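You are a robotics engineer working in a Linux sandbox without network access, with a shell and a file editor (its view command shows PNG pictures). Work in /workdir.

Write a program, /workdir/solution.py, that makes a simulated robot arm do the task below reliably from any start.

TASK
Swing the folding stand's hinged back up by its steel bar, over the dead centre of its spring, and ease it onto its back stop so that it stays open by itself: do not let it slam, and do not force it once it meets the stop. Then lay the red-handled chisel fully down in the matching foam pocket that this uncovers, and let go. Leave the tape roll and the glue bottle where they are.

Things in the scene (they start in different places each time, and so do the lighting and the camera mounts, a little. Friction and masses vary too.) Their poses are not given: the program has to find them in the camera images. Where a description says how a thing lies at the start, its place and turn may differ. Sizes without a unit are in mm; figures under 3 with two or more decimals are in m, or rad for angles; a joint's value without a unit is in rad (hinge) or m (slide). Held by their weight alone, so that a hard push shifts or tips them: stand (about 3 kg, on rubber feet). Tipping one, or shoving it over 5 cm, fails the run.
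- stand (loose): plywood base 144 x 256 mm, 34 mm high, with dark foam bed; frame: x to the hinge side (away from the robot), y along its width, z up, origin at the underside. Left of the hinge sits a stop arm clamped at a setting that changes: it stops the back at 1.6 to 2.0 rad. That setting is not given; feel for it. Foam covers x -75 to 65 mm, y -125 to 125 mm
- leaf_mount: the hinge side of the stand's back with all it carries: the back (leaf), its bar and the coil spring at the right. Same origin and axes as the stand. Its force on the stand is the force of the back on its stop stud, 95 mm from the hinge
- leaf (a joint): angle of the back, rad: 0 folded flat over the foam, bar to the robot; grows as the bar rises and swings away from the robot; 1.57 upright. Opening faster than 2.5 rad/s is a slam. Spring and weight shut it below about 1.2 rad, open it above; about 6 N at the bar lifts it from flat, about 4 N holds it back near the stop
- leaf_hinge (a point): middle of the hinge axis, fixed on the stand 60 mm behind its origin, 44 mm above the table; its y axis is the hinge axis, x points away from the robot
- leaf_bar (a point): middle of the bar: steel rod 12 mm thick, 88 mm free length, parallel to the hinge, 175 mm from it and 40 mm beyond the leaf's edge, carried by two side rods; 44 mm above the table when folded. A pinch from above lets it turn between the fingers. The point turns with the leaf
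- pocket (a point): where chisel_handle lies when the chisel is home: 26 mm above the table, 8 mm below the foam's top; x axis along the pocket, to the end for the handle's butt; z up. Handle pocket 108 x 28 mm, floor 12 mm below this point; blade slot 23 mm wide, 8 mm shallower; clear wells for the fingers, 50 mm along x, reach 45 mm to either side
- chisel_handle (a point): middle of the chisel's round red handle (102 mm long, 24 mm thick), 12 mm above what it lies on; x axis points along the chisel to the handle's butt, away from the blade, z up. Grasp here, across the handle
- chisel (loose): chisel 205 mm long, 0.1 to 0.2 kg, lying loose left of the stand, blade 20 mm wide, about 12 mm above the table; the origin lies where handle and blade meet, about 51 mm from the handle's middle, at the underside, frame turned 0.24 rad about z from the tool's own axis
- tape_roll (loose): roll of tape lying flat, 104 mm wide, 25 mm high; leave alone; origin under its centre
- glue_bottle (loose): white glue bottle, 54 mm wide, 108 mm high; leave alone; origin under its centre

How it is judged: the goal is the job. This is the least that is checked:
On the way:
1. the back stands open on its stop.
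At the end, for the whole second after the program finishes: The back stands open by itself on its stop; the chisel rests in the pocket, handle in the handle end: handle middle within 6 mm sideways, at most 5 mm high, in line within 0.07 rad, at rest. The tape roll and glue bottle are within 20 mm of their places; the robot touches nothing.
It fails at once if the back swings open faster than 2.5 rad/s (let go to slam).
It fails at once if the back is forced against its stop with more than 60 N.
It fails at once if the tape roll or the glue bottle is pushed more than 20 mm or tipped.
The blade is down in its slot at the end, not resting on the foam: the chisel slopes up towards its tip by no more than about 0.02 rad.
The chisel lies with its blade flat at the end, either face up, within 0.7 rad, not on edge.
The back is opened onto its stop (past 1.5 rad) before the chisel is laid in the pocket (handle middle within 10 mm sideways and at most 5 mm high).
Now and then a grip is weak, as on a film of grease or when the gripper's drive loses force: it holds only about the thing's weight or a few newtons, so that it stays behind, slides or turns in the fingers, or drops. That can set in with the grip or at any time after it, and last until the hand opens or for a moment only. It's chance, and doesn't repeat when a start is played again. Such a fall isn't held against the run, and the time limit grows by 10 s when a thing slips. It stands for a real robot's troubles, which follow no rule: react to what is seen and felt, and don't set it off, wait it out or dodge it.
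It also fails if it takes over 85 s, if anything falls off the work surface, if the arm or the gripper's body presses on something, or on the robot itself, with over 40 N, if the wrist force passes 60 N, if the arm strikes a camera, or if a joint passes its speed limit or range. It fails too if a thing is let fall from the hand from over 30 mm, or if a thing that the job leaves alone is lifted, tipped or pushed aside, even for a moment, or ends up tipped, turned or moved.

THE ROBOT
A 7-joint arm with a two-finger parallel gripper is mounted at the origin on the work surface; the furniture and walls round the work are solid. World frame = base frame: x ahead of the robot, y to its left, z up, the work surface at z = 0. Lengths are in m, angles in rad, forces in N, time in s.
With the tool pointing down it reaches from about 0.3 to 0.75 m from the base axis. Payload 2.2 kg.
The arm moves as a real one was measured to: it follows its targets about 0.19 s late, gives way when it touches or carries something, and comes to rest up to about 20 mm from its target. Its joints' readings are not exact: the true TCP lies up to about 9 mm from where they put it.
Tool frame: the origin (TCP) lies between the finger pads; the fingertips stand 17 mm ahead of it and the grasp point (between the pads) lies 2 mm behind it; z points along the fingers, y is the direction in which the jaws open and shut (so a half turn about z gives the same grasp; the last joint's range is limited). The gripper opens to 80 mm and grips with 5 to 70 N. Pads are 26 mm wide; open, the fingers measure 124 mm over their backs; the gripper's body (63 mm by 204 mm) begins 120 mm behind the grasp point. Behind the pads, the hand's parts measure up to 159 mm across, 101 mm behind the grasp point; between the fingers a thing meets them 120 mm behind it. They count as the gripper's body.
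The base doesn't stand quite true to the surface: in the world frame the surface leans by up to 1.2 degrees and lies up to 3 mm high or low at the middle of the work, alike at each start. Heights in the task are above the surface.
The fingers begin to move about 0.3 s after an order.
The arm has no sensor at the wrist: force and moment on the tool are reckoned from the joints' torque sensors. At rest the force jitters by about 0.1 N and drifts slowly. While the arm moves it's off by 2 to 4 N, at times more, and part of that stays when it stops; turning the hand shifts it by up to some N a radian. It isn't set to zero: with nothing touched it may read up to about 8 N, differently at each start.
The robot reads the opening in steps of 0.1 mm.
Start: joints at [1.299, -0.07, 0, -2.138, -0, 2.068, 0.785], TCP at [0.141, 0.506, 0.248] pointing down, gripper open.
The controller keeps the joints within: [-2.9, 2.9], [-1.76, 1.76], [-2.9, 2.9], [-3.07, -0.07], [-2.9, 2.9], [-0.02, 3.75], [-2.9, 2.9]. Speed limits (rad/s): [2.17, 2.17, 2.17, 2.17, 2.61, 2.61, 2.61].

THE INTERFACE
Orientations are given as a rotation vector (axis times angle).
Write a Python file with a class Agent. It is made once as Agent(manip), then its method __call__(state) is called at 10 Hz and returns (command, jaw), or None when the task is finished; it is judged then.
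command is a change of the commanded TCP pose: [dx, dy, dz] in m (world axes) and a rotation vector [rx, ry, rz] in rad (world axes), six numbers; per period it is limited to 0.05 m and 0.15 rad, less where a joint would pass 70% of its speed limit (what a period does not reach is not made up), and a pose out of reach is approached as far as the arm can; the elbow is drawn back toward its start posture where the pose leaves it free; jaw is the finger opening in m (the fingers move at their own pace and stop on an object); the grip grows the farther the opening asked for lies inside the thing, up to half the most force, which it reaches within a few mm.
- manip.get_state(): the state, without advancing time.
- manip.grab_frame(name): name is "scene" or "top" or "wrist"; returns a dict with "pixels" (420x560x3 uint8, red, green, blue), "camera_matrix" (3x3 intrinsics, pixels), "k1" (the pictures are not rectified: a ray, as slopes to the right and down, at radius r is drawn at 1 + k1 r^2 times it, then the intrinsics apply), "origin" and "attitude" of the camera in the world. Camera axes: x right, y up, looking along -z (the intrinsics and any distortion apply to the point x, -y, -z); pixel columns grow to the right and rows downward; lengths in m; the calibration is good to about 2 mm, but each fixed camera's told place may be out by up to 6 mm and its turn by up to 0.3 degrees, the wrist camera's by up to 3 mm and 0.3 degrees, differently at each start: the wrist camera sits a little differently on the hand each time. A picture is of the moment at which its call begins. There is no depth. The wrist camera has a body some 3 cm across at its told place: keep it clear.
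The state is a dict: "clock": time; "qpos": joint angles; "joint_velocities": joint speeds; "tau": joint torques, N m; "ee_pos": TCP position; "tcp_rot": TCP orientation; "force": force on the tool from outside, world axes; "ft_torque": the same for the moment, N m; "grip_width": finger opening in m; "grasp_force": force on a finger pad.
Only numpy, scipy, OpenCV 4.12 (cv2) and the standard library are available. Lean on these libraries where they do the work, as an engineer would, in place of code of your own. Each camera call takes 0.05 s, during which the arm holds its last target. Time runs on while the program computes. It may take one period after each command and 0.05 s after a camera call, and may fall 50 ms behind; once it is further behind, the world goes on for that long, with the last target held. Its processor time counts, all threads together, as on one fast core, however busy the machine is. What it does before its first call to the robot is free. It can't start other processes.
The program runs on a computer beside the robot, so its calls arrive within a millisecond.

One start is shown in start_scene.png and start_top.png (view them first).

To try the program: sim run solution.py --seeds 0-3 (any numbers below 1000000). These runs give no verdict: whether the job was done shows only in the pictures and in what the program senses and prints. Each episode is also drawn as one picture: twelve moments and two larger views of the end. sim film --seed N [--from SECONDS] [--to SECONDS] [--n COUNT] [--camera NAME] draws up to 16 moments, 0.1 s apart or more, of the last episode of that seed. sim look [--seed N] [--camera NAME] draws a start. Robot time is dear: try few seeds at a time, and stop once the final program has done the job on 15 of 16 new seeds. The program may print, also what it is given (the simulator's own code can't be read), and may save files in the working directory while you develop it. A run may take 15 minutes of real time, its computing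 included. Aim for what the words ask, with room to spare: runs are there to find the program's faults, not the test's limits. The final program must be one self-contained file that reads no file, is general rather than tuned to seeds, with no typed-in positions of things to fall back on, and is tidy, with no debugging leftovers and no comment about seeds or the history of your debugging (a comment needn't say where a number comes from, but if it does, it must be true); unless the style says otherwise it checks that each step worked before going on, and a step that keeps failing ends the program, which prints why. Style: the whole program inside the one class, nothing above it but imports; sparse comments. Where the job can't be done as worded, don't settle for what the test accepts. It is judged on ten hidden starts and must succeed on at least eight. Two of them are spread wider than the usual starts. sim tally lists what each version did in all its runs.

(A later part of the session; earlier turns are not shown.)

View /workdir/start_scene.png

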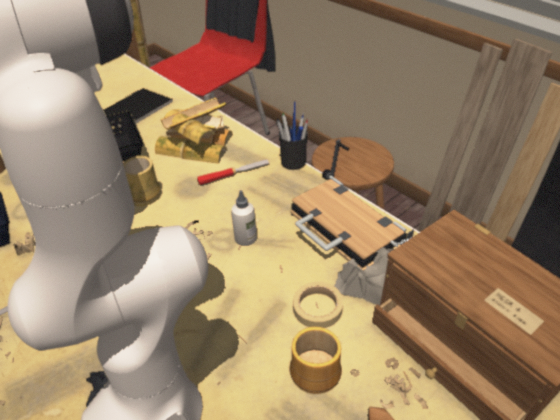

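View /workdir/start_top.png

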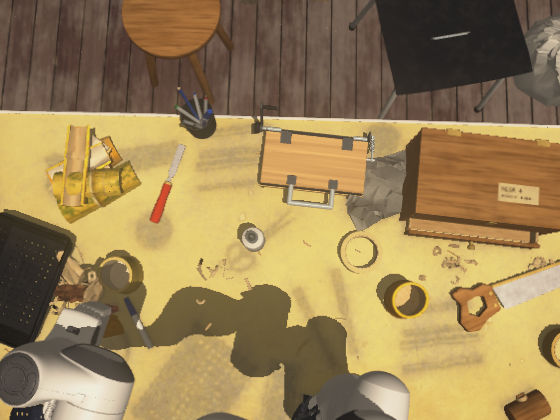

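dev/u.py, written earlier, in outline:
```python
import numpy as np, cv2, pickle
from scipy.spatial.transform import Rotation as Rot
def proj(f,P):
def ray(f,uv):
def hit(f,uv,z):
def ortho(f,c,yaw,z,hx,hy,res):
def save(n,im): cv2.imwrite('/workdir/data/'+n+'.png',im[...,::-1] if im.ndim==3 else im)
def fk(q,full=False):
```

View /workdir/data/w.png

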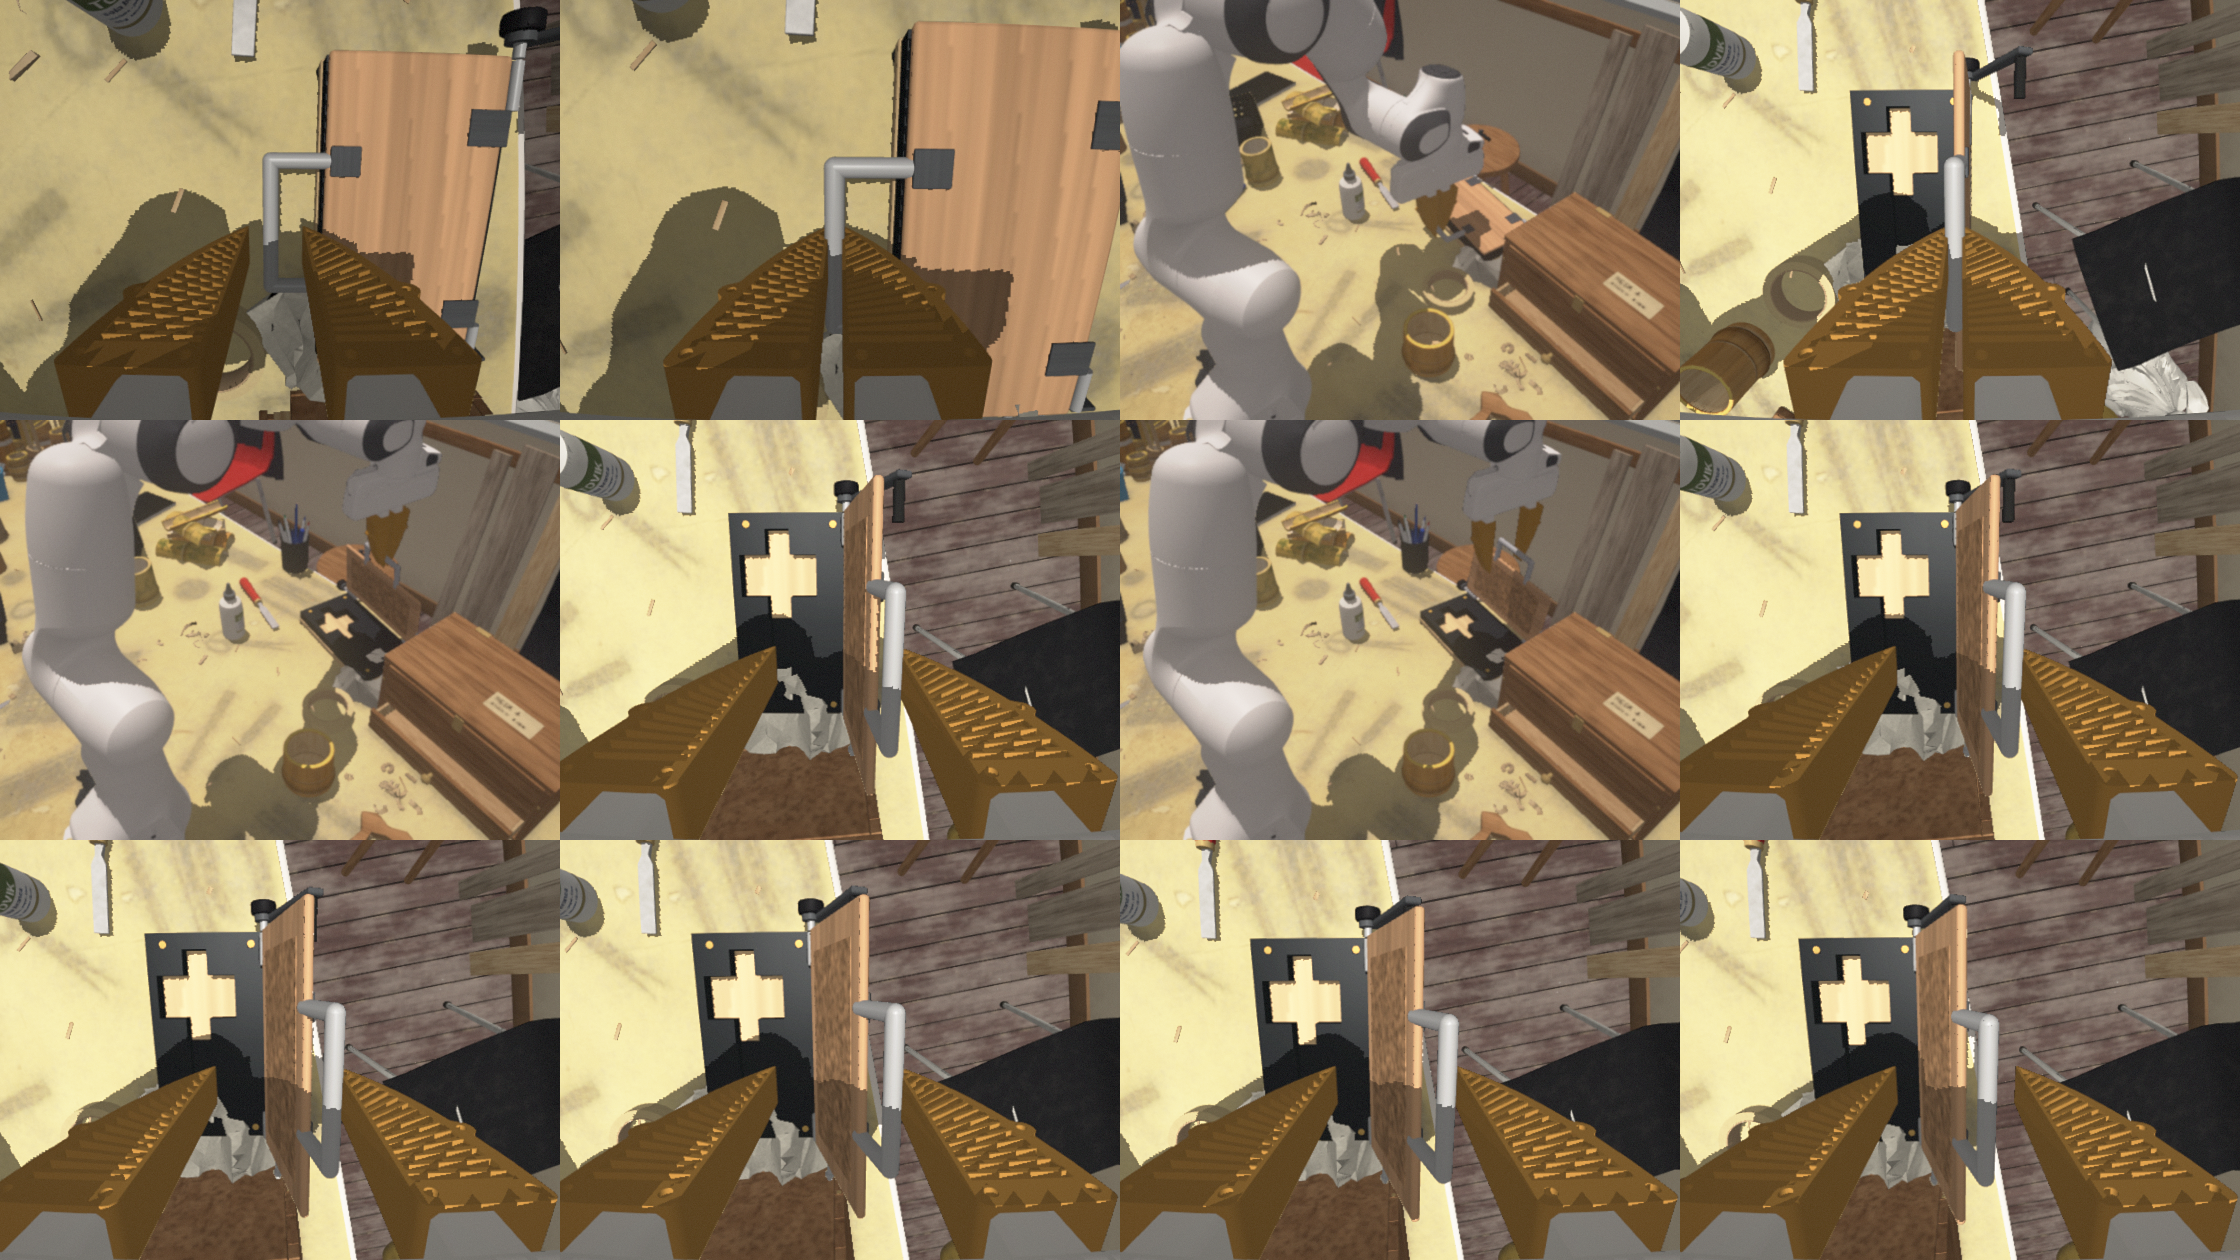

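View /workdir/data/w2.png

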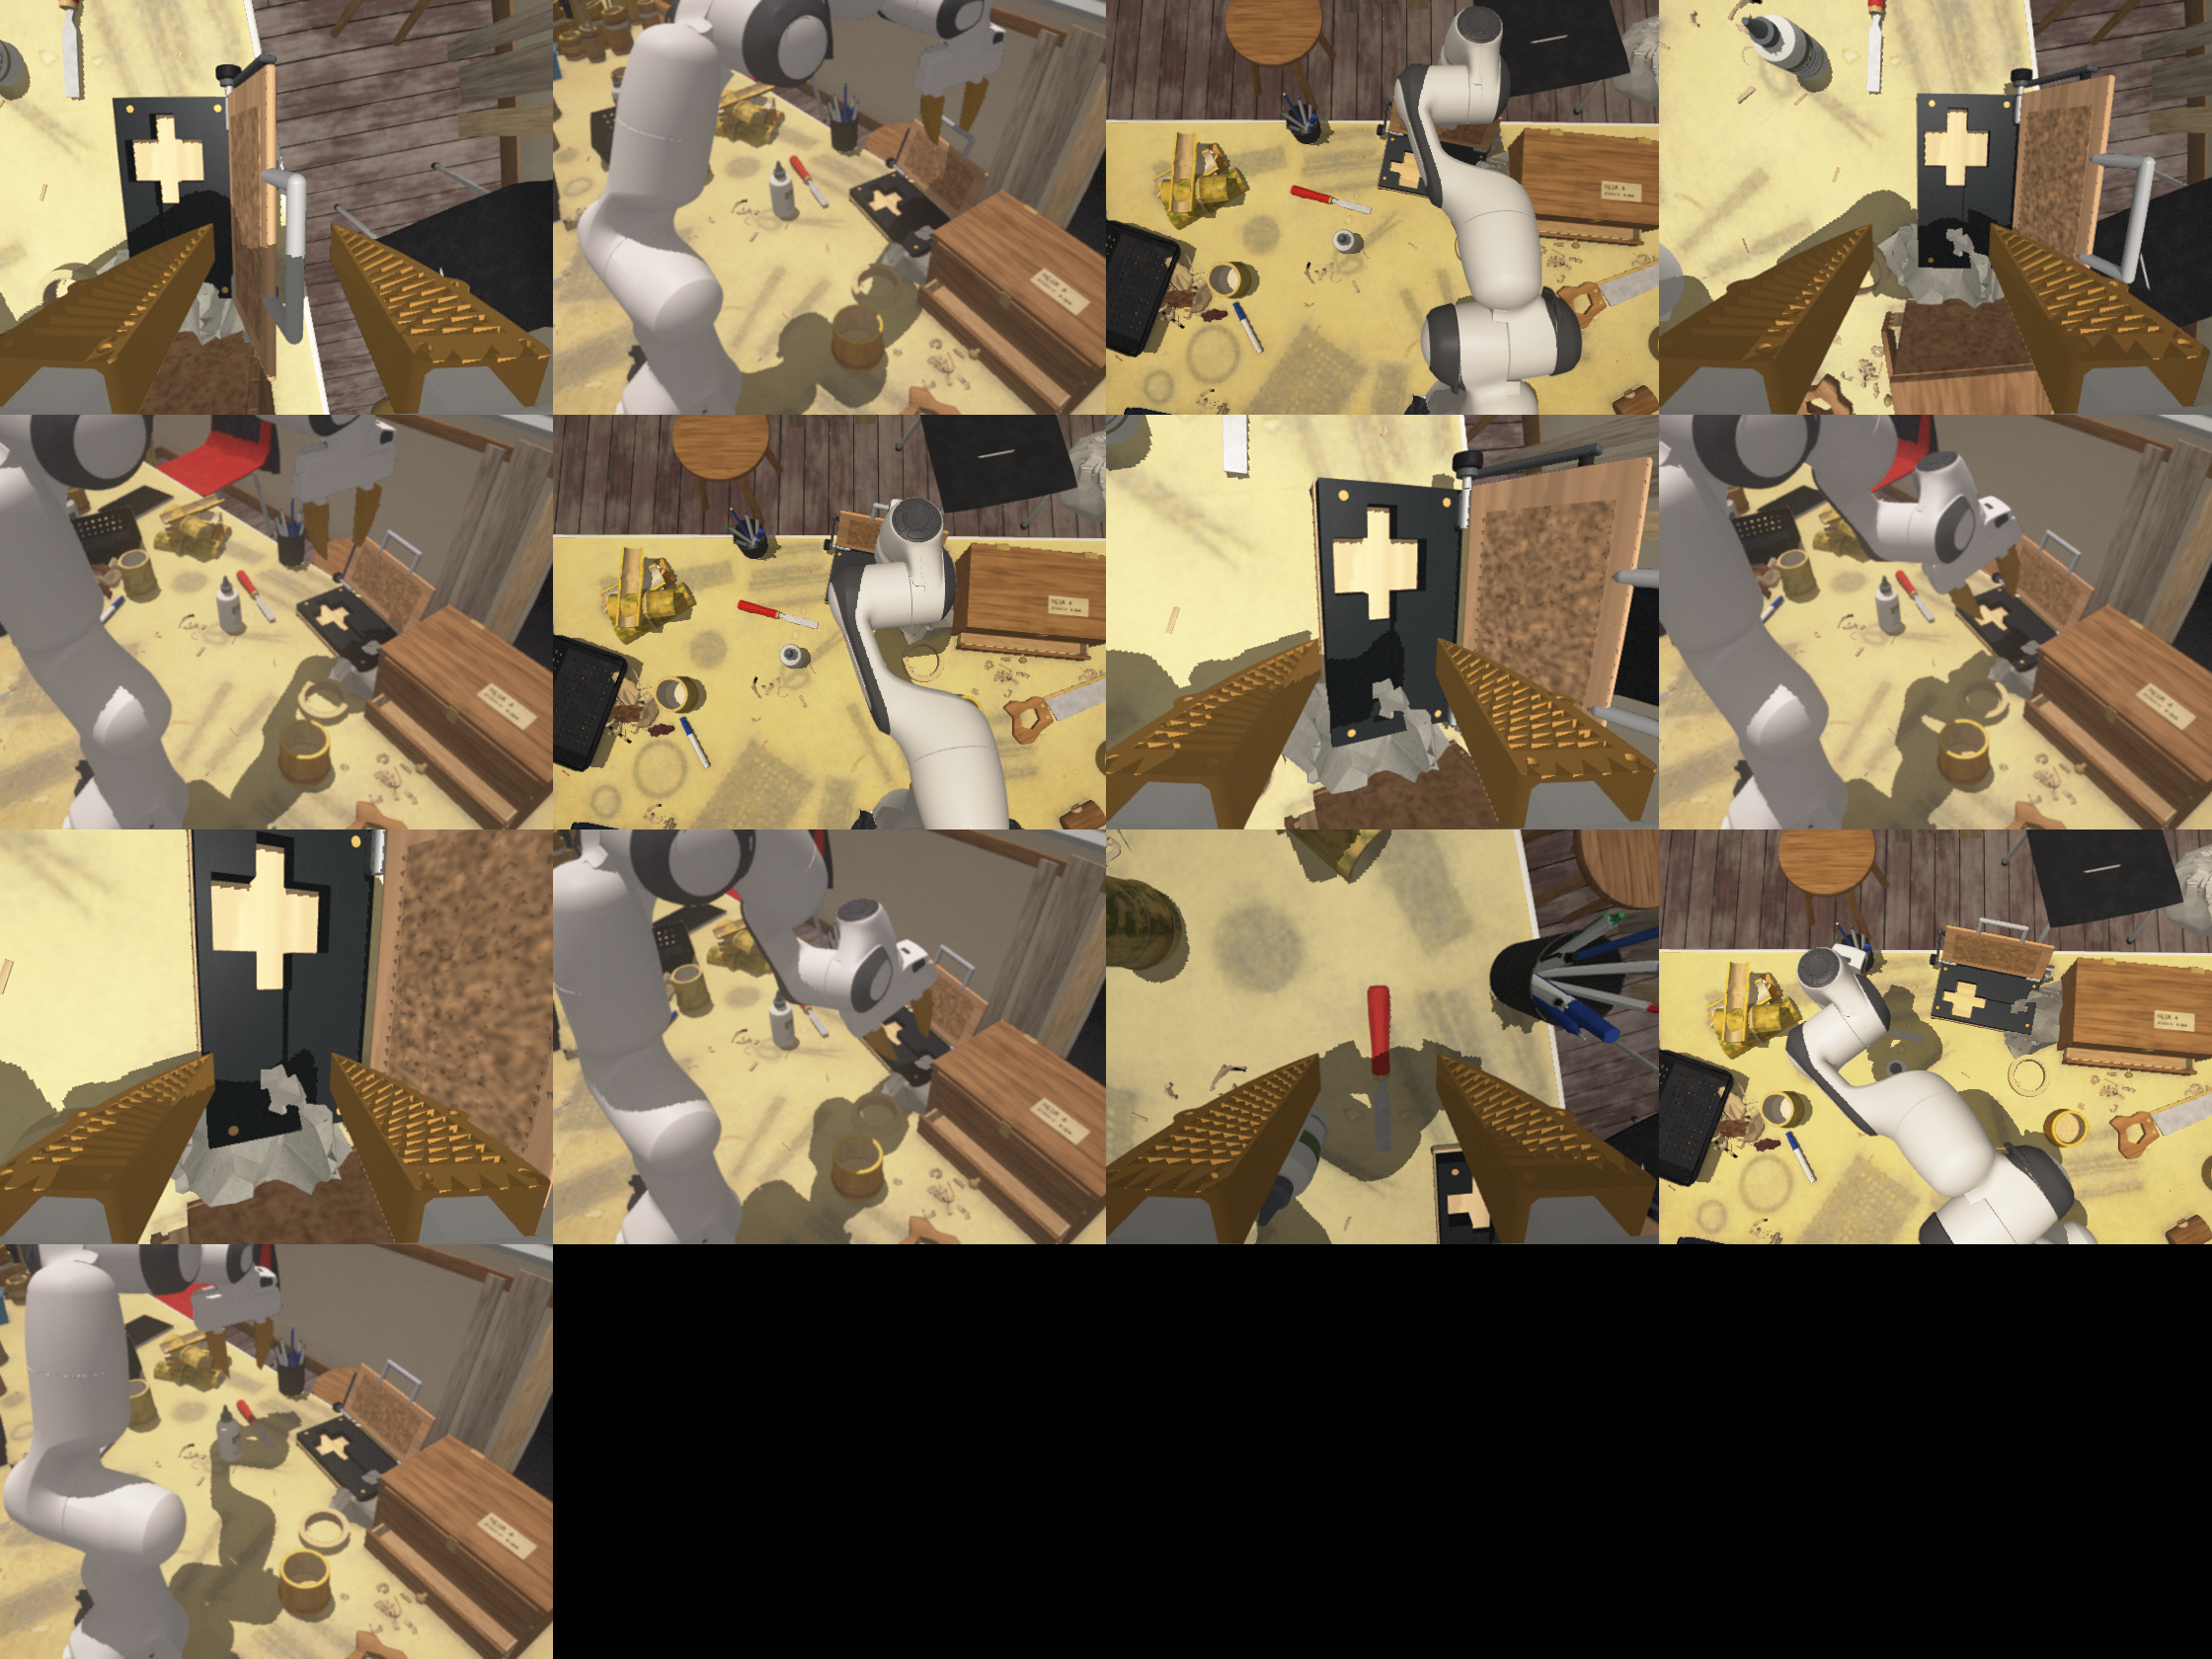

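```bash
cd /workdir/dev; python3 -c "
from u import *
log,fr=pickle.load(open('../data/p2.pkl','rb'))
F={(f['tag'],f['name']):f for f in fr}
ims=[]
for k in [('pk1','wrist'),('pk2','wrist'),('pk3','wrist'),('ch','top')]:
  o=ortho(F[k],(0.579,0.051),-0.172,0.035,0.1,0.15,0.0003)
  o=(255*(o/255.)**0.55).astype(np.uint8)
  ims.append(grid(o,0.1,0.15,0.0003))
save('o',np.vstack([np.hstack(ims[:2]),np.hstack(ims[2:])]))
o=ortho(F['ch','wrist'],(0.5,0.31),-0.27,0.012,0.04,0.14,0.0002)
save('o2',grid(o,0.04,0.14,0.0002))
"
```

View /workdir/data/o.png

View /workdir/data/o2.png

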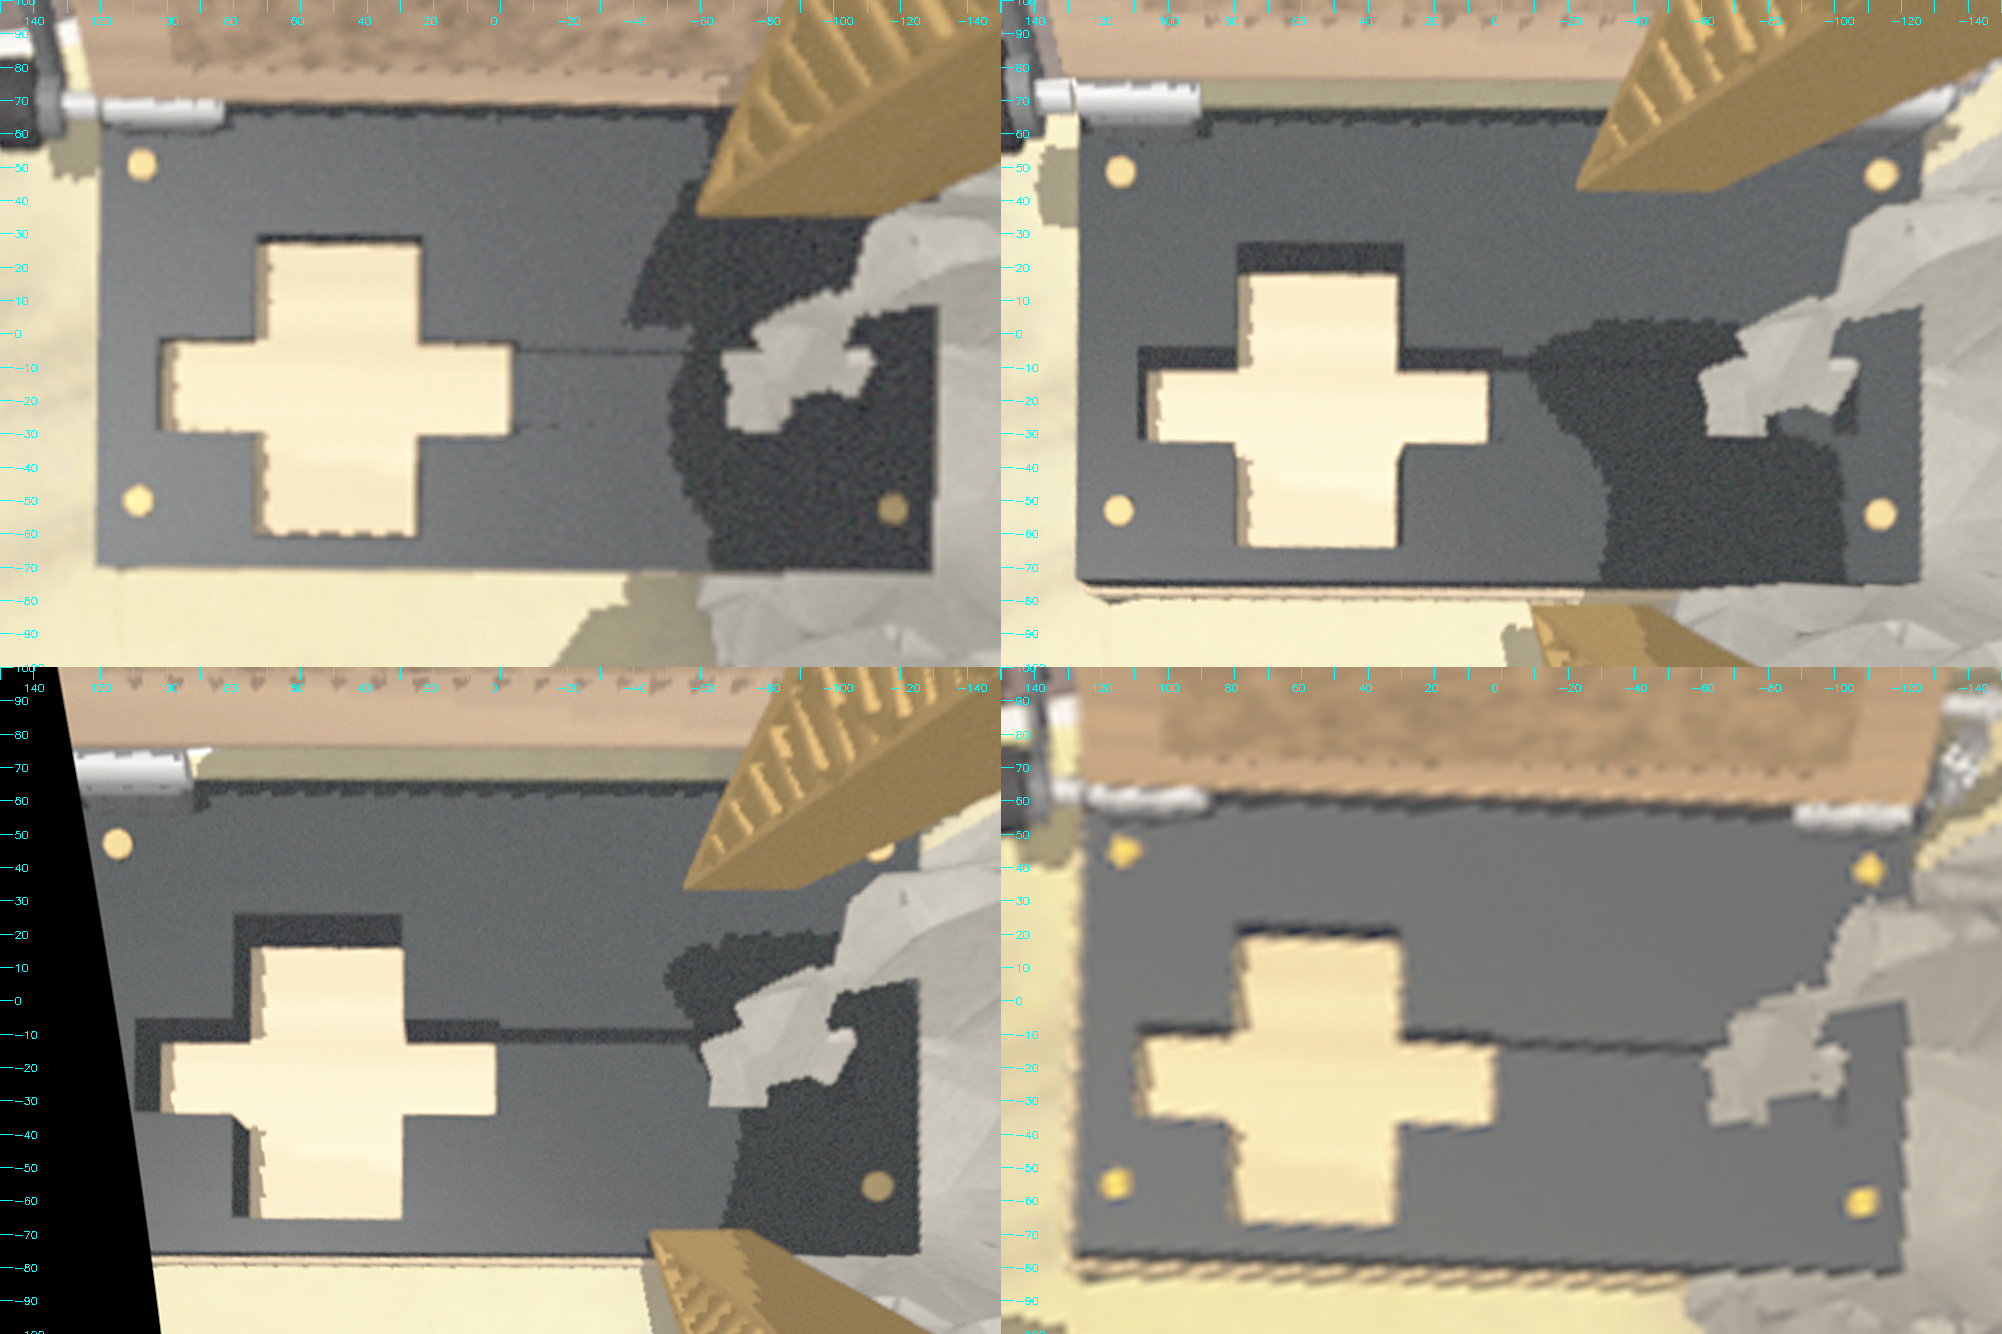

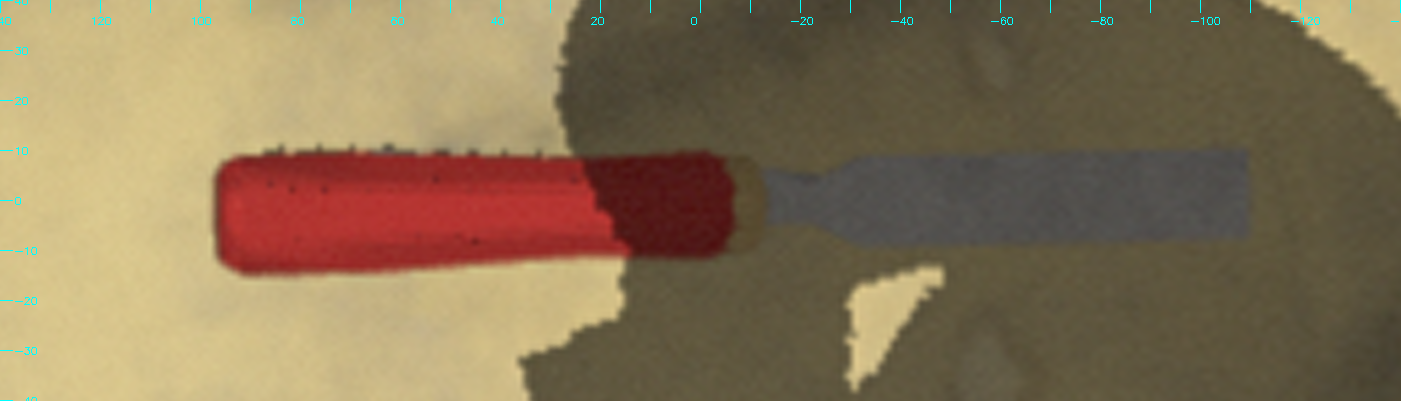

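```bash
cd /workdir/dev; cat > idn.py <<'E'
from u import *
from scipy.optimize import least_squares
np.set_printoptions(precision=4,suppress=True,linewidth=200)
def tcp(q):
    Ts=fk(q,True);T=Ts[-1];p=T[:3,3]+0.2953*T[:3,2]
    R=Rot.from_matrix(T[:3,:3])*Rot.from_euler('z',-0.785)
    J=np.array([np.r_[np.cross(t[:3,2],p-t[:3,3]),t[:3,2]] for t in Ts]).T
    return p,R,J
def load(n):
    log=pickle.load(open(n,'rb'))[0]
    t=np.array([l['clock'] for l in log]);q=np.array([l['qpos'] for l in log]);qd=[]
    for i,l in enumerate(log):
        x=q[min(i+3,len(q)-1)].copy()
        for _ in range(4):
            p,R,J=tcp(x); x+=np.linalg.pinv(J)@np.r_[l['cp']-p,(Rot.from_rotvec(l['cR'])*R.inv()).as_rotvec()]
        qd.append(x)
    free=np.array([not(l.get('tag','')[:3] in('arc','clo','ope','rid')) for l in log])
    return t,q,np.array(qd),free,np.array([l['joint_velocities'] for l in log])
if __name__=='__main__':
  D=[load('../data/p1.pkl'),load('../data/p2.pkl')]
  im=np.full((7*230,1900,3),255,np.uint8)
  x0=0
  for t,q,qd,free,v in D:
    for j in range(7):
      e=np.interp(t-0.25,t,qd[:,j])-q[:,j]
      X=(x0+t*44).astype(int);c=j*230+115
      cv2.line(im,(0,c),(1900,c),(200,200,200))
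      cv2.polylines(im,[np.c_[X,c-e*3000].astype(np.int32)],False,(255,0,0))
      cv2.polylines(im,[np.c_[X,c-np.tanh(v[:,j]*5)*80].astype(np.int32)],False,(0,0,255))
    x0+=400
  save('o',im)
E
python3 idn.py
```

View /workdir/data/o.png

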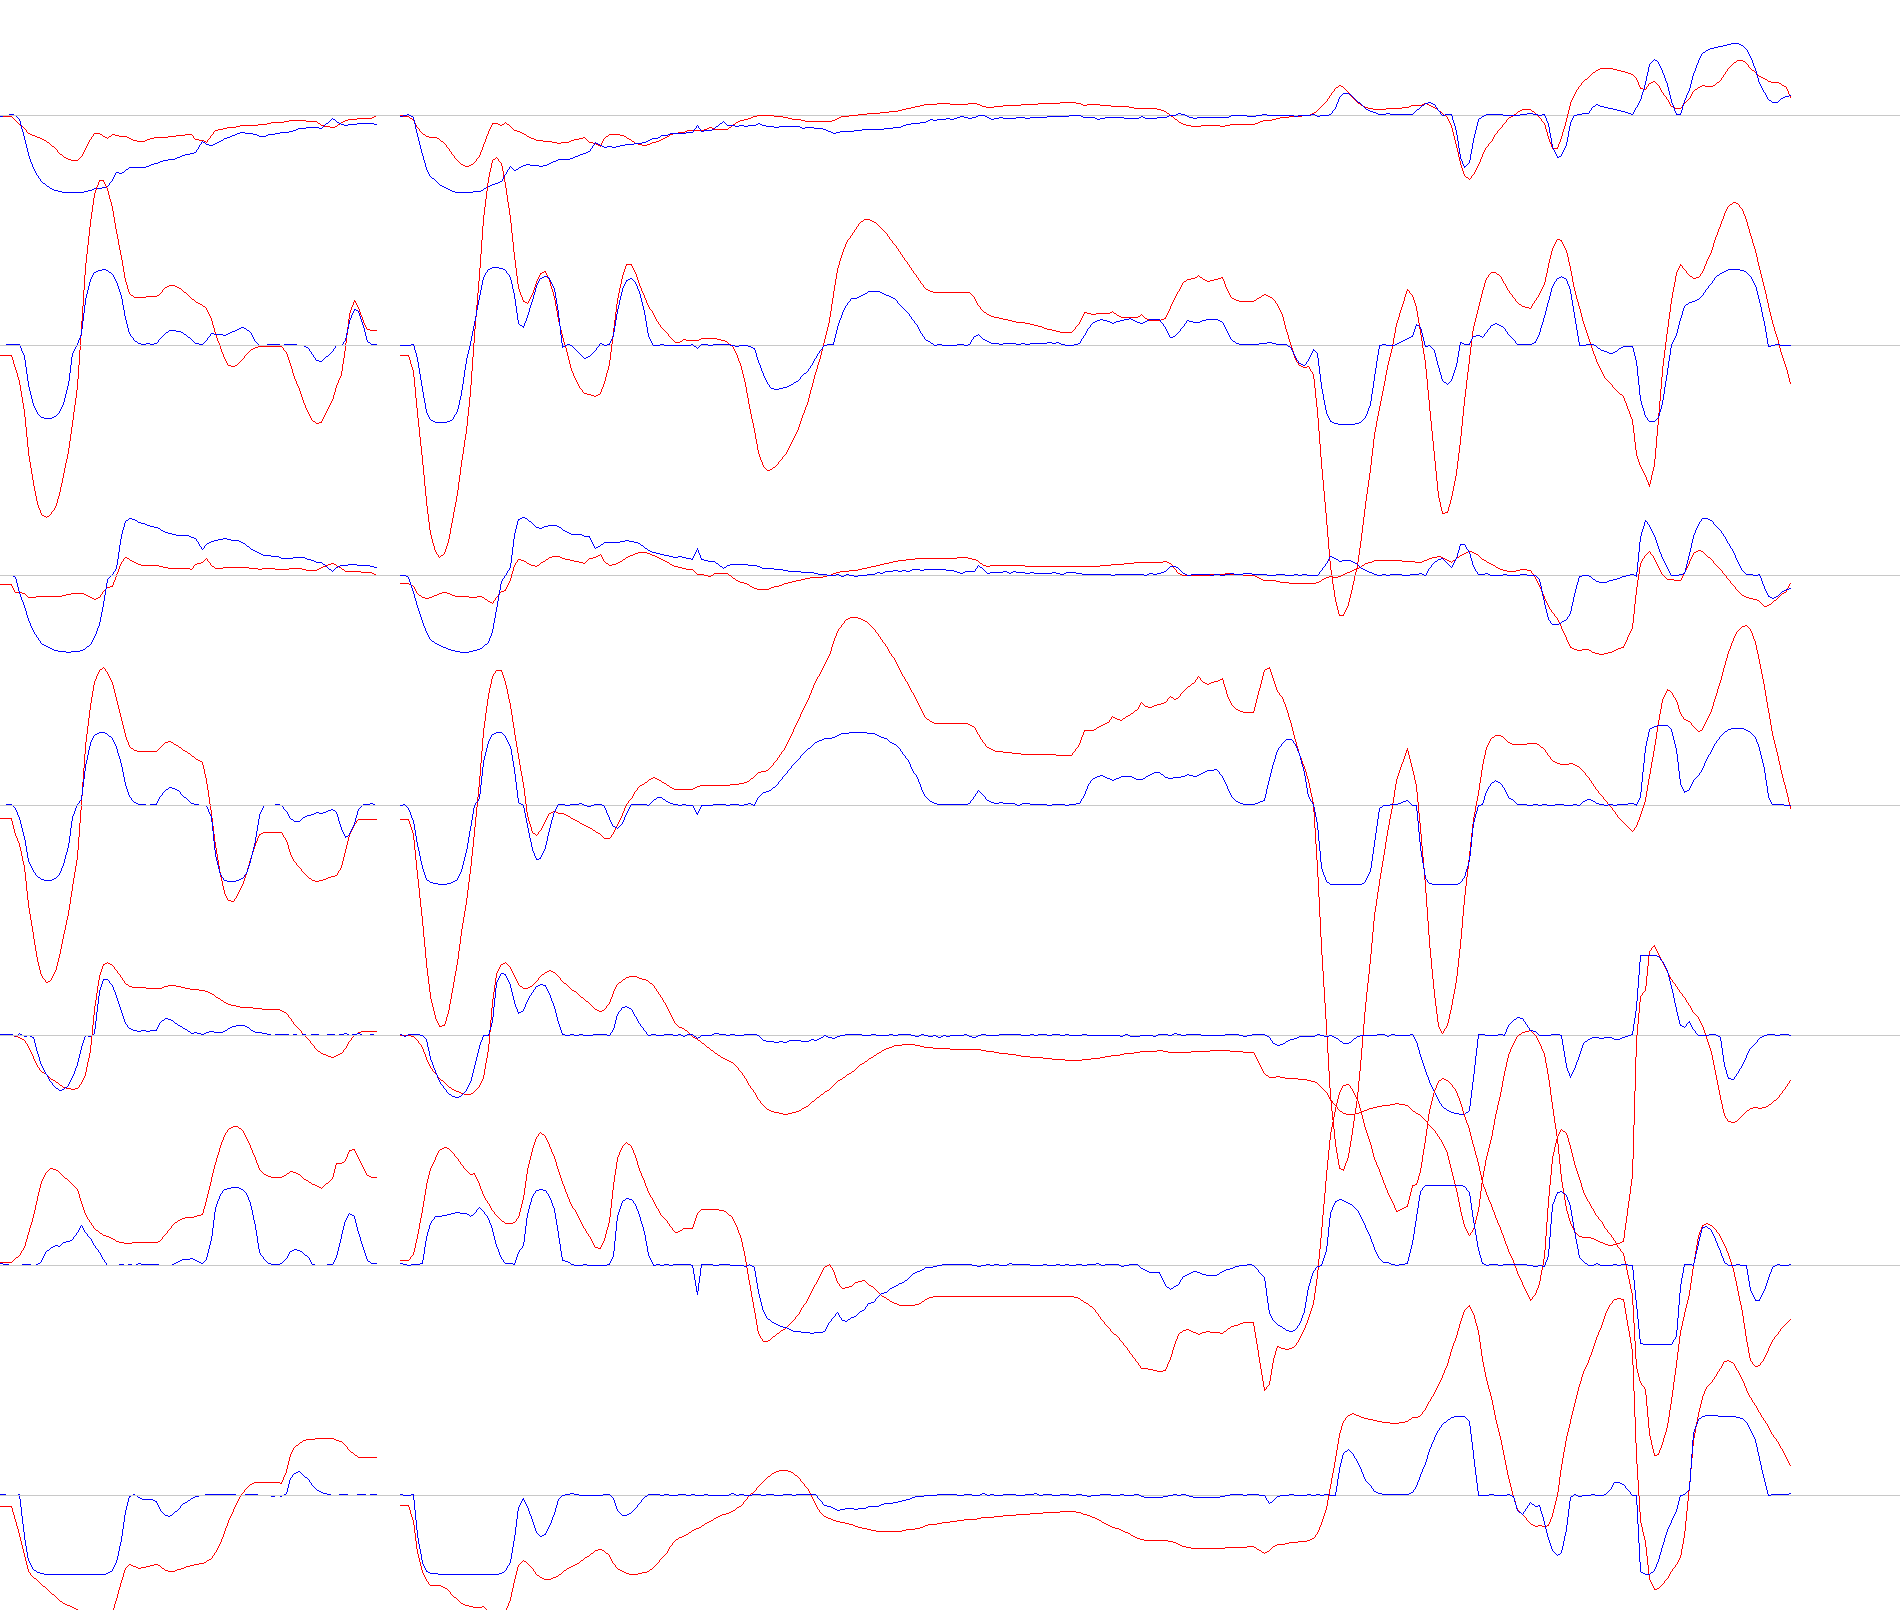

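```bash
cd /workdir/dev; cat > idn2.py <<'E'
from idn import *
ms=[4.97,0.65,3.23,3.59,1.23,1.67,0.74+1.0]
cs=[[0,0,-.05],[0,-.03,0],[.027,.039,-.066],[-.053,.104,.027],[-.012,.041,-.038],[.06,-.014,-.01],[0,0,.12]]
Is=[.03,.015,.025,.025,.025,.004,.008]
def mass(q):
    Ts=fk(q,True);M=np.eye(7)*0.1
    for i in range(7):
        c=Ts[i][:3,3]+Ts[i][:3,:3]@cs[i]
        Jv=np.zeros((3,7));Jw=np.zeros((3,7))
        for j in range(i+1): Jv[:,j]=np.cross(Ts[j][:3,2],c-Ts[j][:3,3]);Jw[:,j]=Ts[j][:3,2]
        M+=ms[i]*Jv.T@Jv+Is[i]*Jw.T@Jw
    return M
Kq=np.array([40,30,50,25,35,25,10.]);Dq=np.array([4,6,5,5,3,2,1.])
def mats(J,x):
    return np.diag(Kq)+J.T@np.diag([x[7]*400]*3+[x[8]*15]*3)@J, x[9]*np.diag(Dq)+x[10]*J.T@np.diag([37]*3+[2]*3)@J
def advance(q,v,fr,qd,M,K,D,x,dt):
    f=x[:7]; 
    A=M+dt*D+dt*dt*K; Ai=np.linalg.inv(A); b=M@v+dt*(K@(qd-q)+x[12:19])
    v=Ai@(b-dt*fr)
    for _ in range(3):
        for j in range(7):
            n=min(max(fr[j]+v[j]/(Ai[j,j]*dt),-f[j]),f[j]); v=v-Ai[:,j]*dt*(n-fr[j]); fr[j]=n
    return q+dt*v,v,fr
def simulate(d,x):
    t,q,qd,free,vv,Js,Ms=d; out=np.zeros_like(q); dt=0.025
    s=q[0].copy();v=np.zeros(7);fr=np.zeros(7)
    for i in range(len(t)-1):
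        if not free[i]: s=q[i+1].copy();v=vv[i+1].copy();continue
        K,D=mats(Js[i],x)
        for tt in np.arange(t[i],t[i+1]-1e-6,dt):
            u=np.array([np.interp(tt-x[11],ts,qd[:,j]) for ts in [np.r_[t[1:]-0.1,t[-1]]] for j in range(7)])
            s,v,fr=advance(s,v,fr,u,Ms[i],K,D,x,dt)
        n=np.eye(7)-np.linalg.pinv(Js[i])@Js[i]; s=s+n@(q[i+1]-s)
        out[i+1]=np.r_[Js[i]@(s-q[i+1])*[1,1,1,.3,.3,.3],0]
    return out[:,:6]*1e3
if __name__=='__main__':
  D=[load('../data/p1.pkl'),load('../data/p2.pkl')]
  D=[d+([tcp(q)[2] for q in d[1]],[mass(q) for q in d[1]]) for d in D]
  x0=np.r_[[.8,1,.8,1,.7,.5,.4],1,1,1,1,0.12,np.zeros(7)]
  r=least_squares(lambda x:np.r_[np.concatenate([simulate(d,x).ravel() for d in D]),x[12:]*5],x0,diff_step=None,jac='2-point',loss='soft_l1',f_scale=1.5,max_nfev=18,x_scale=np.r_[np.ones(11),.1,np.ones(7)])
  print(r.x); print([np.sqrt((simulate(d,r.x)**2).mean(0)) for d in D]); np.save('../data/x.npy',r.x)
E
time python3 idn2.py
```

```text
[ 0.2079  0.6617  0.4634  0.7746  0.9078  0.9064  0.3974  0.7162  0.8287  1.1118  0.8679  0.1333  0.083   0.8439  0.4101 -1.0233  0.3705 -0.4725 -0.0004]
[array([1.3724, 0.8276, 0.8748, 1.0449, 0.715 , 0.7444]), array([1.5288, 1.2606, 0.9853, 0.8777, 1.0262, 0.6996])]

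real	0m28.917s
user	0m33.332s
sys	0m0.084s
```

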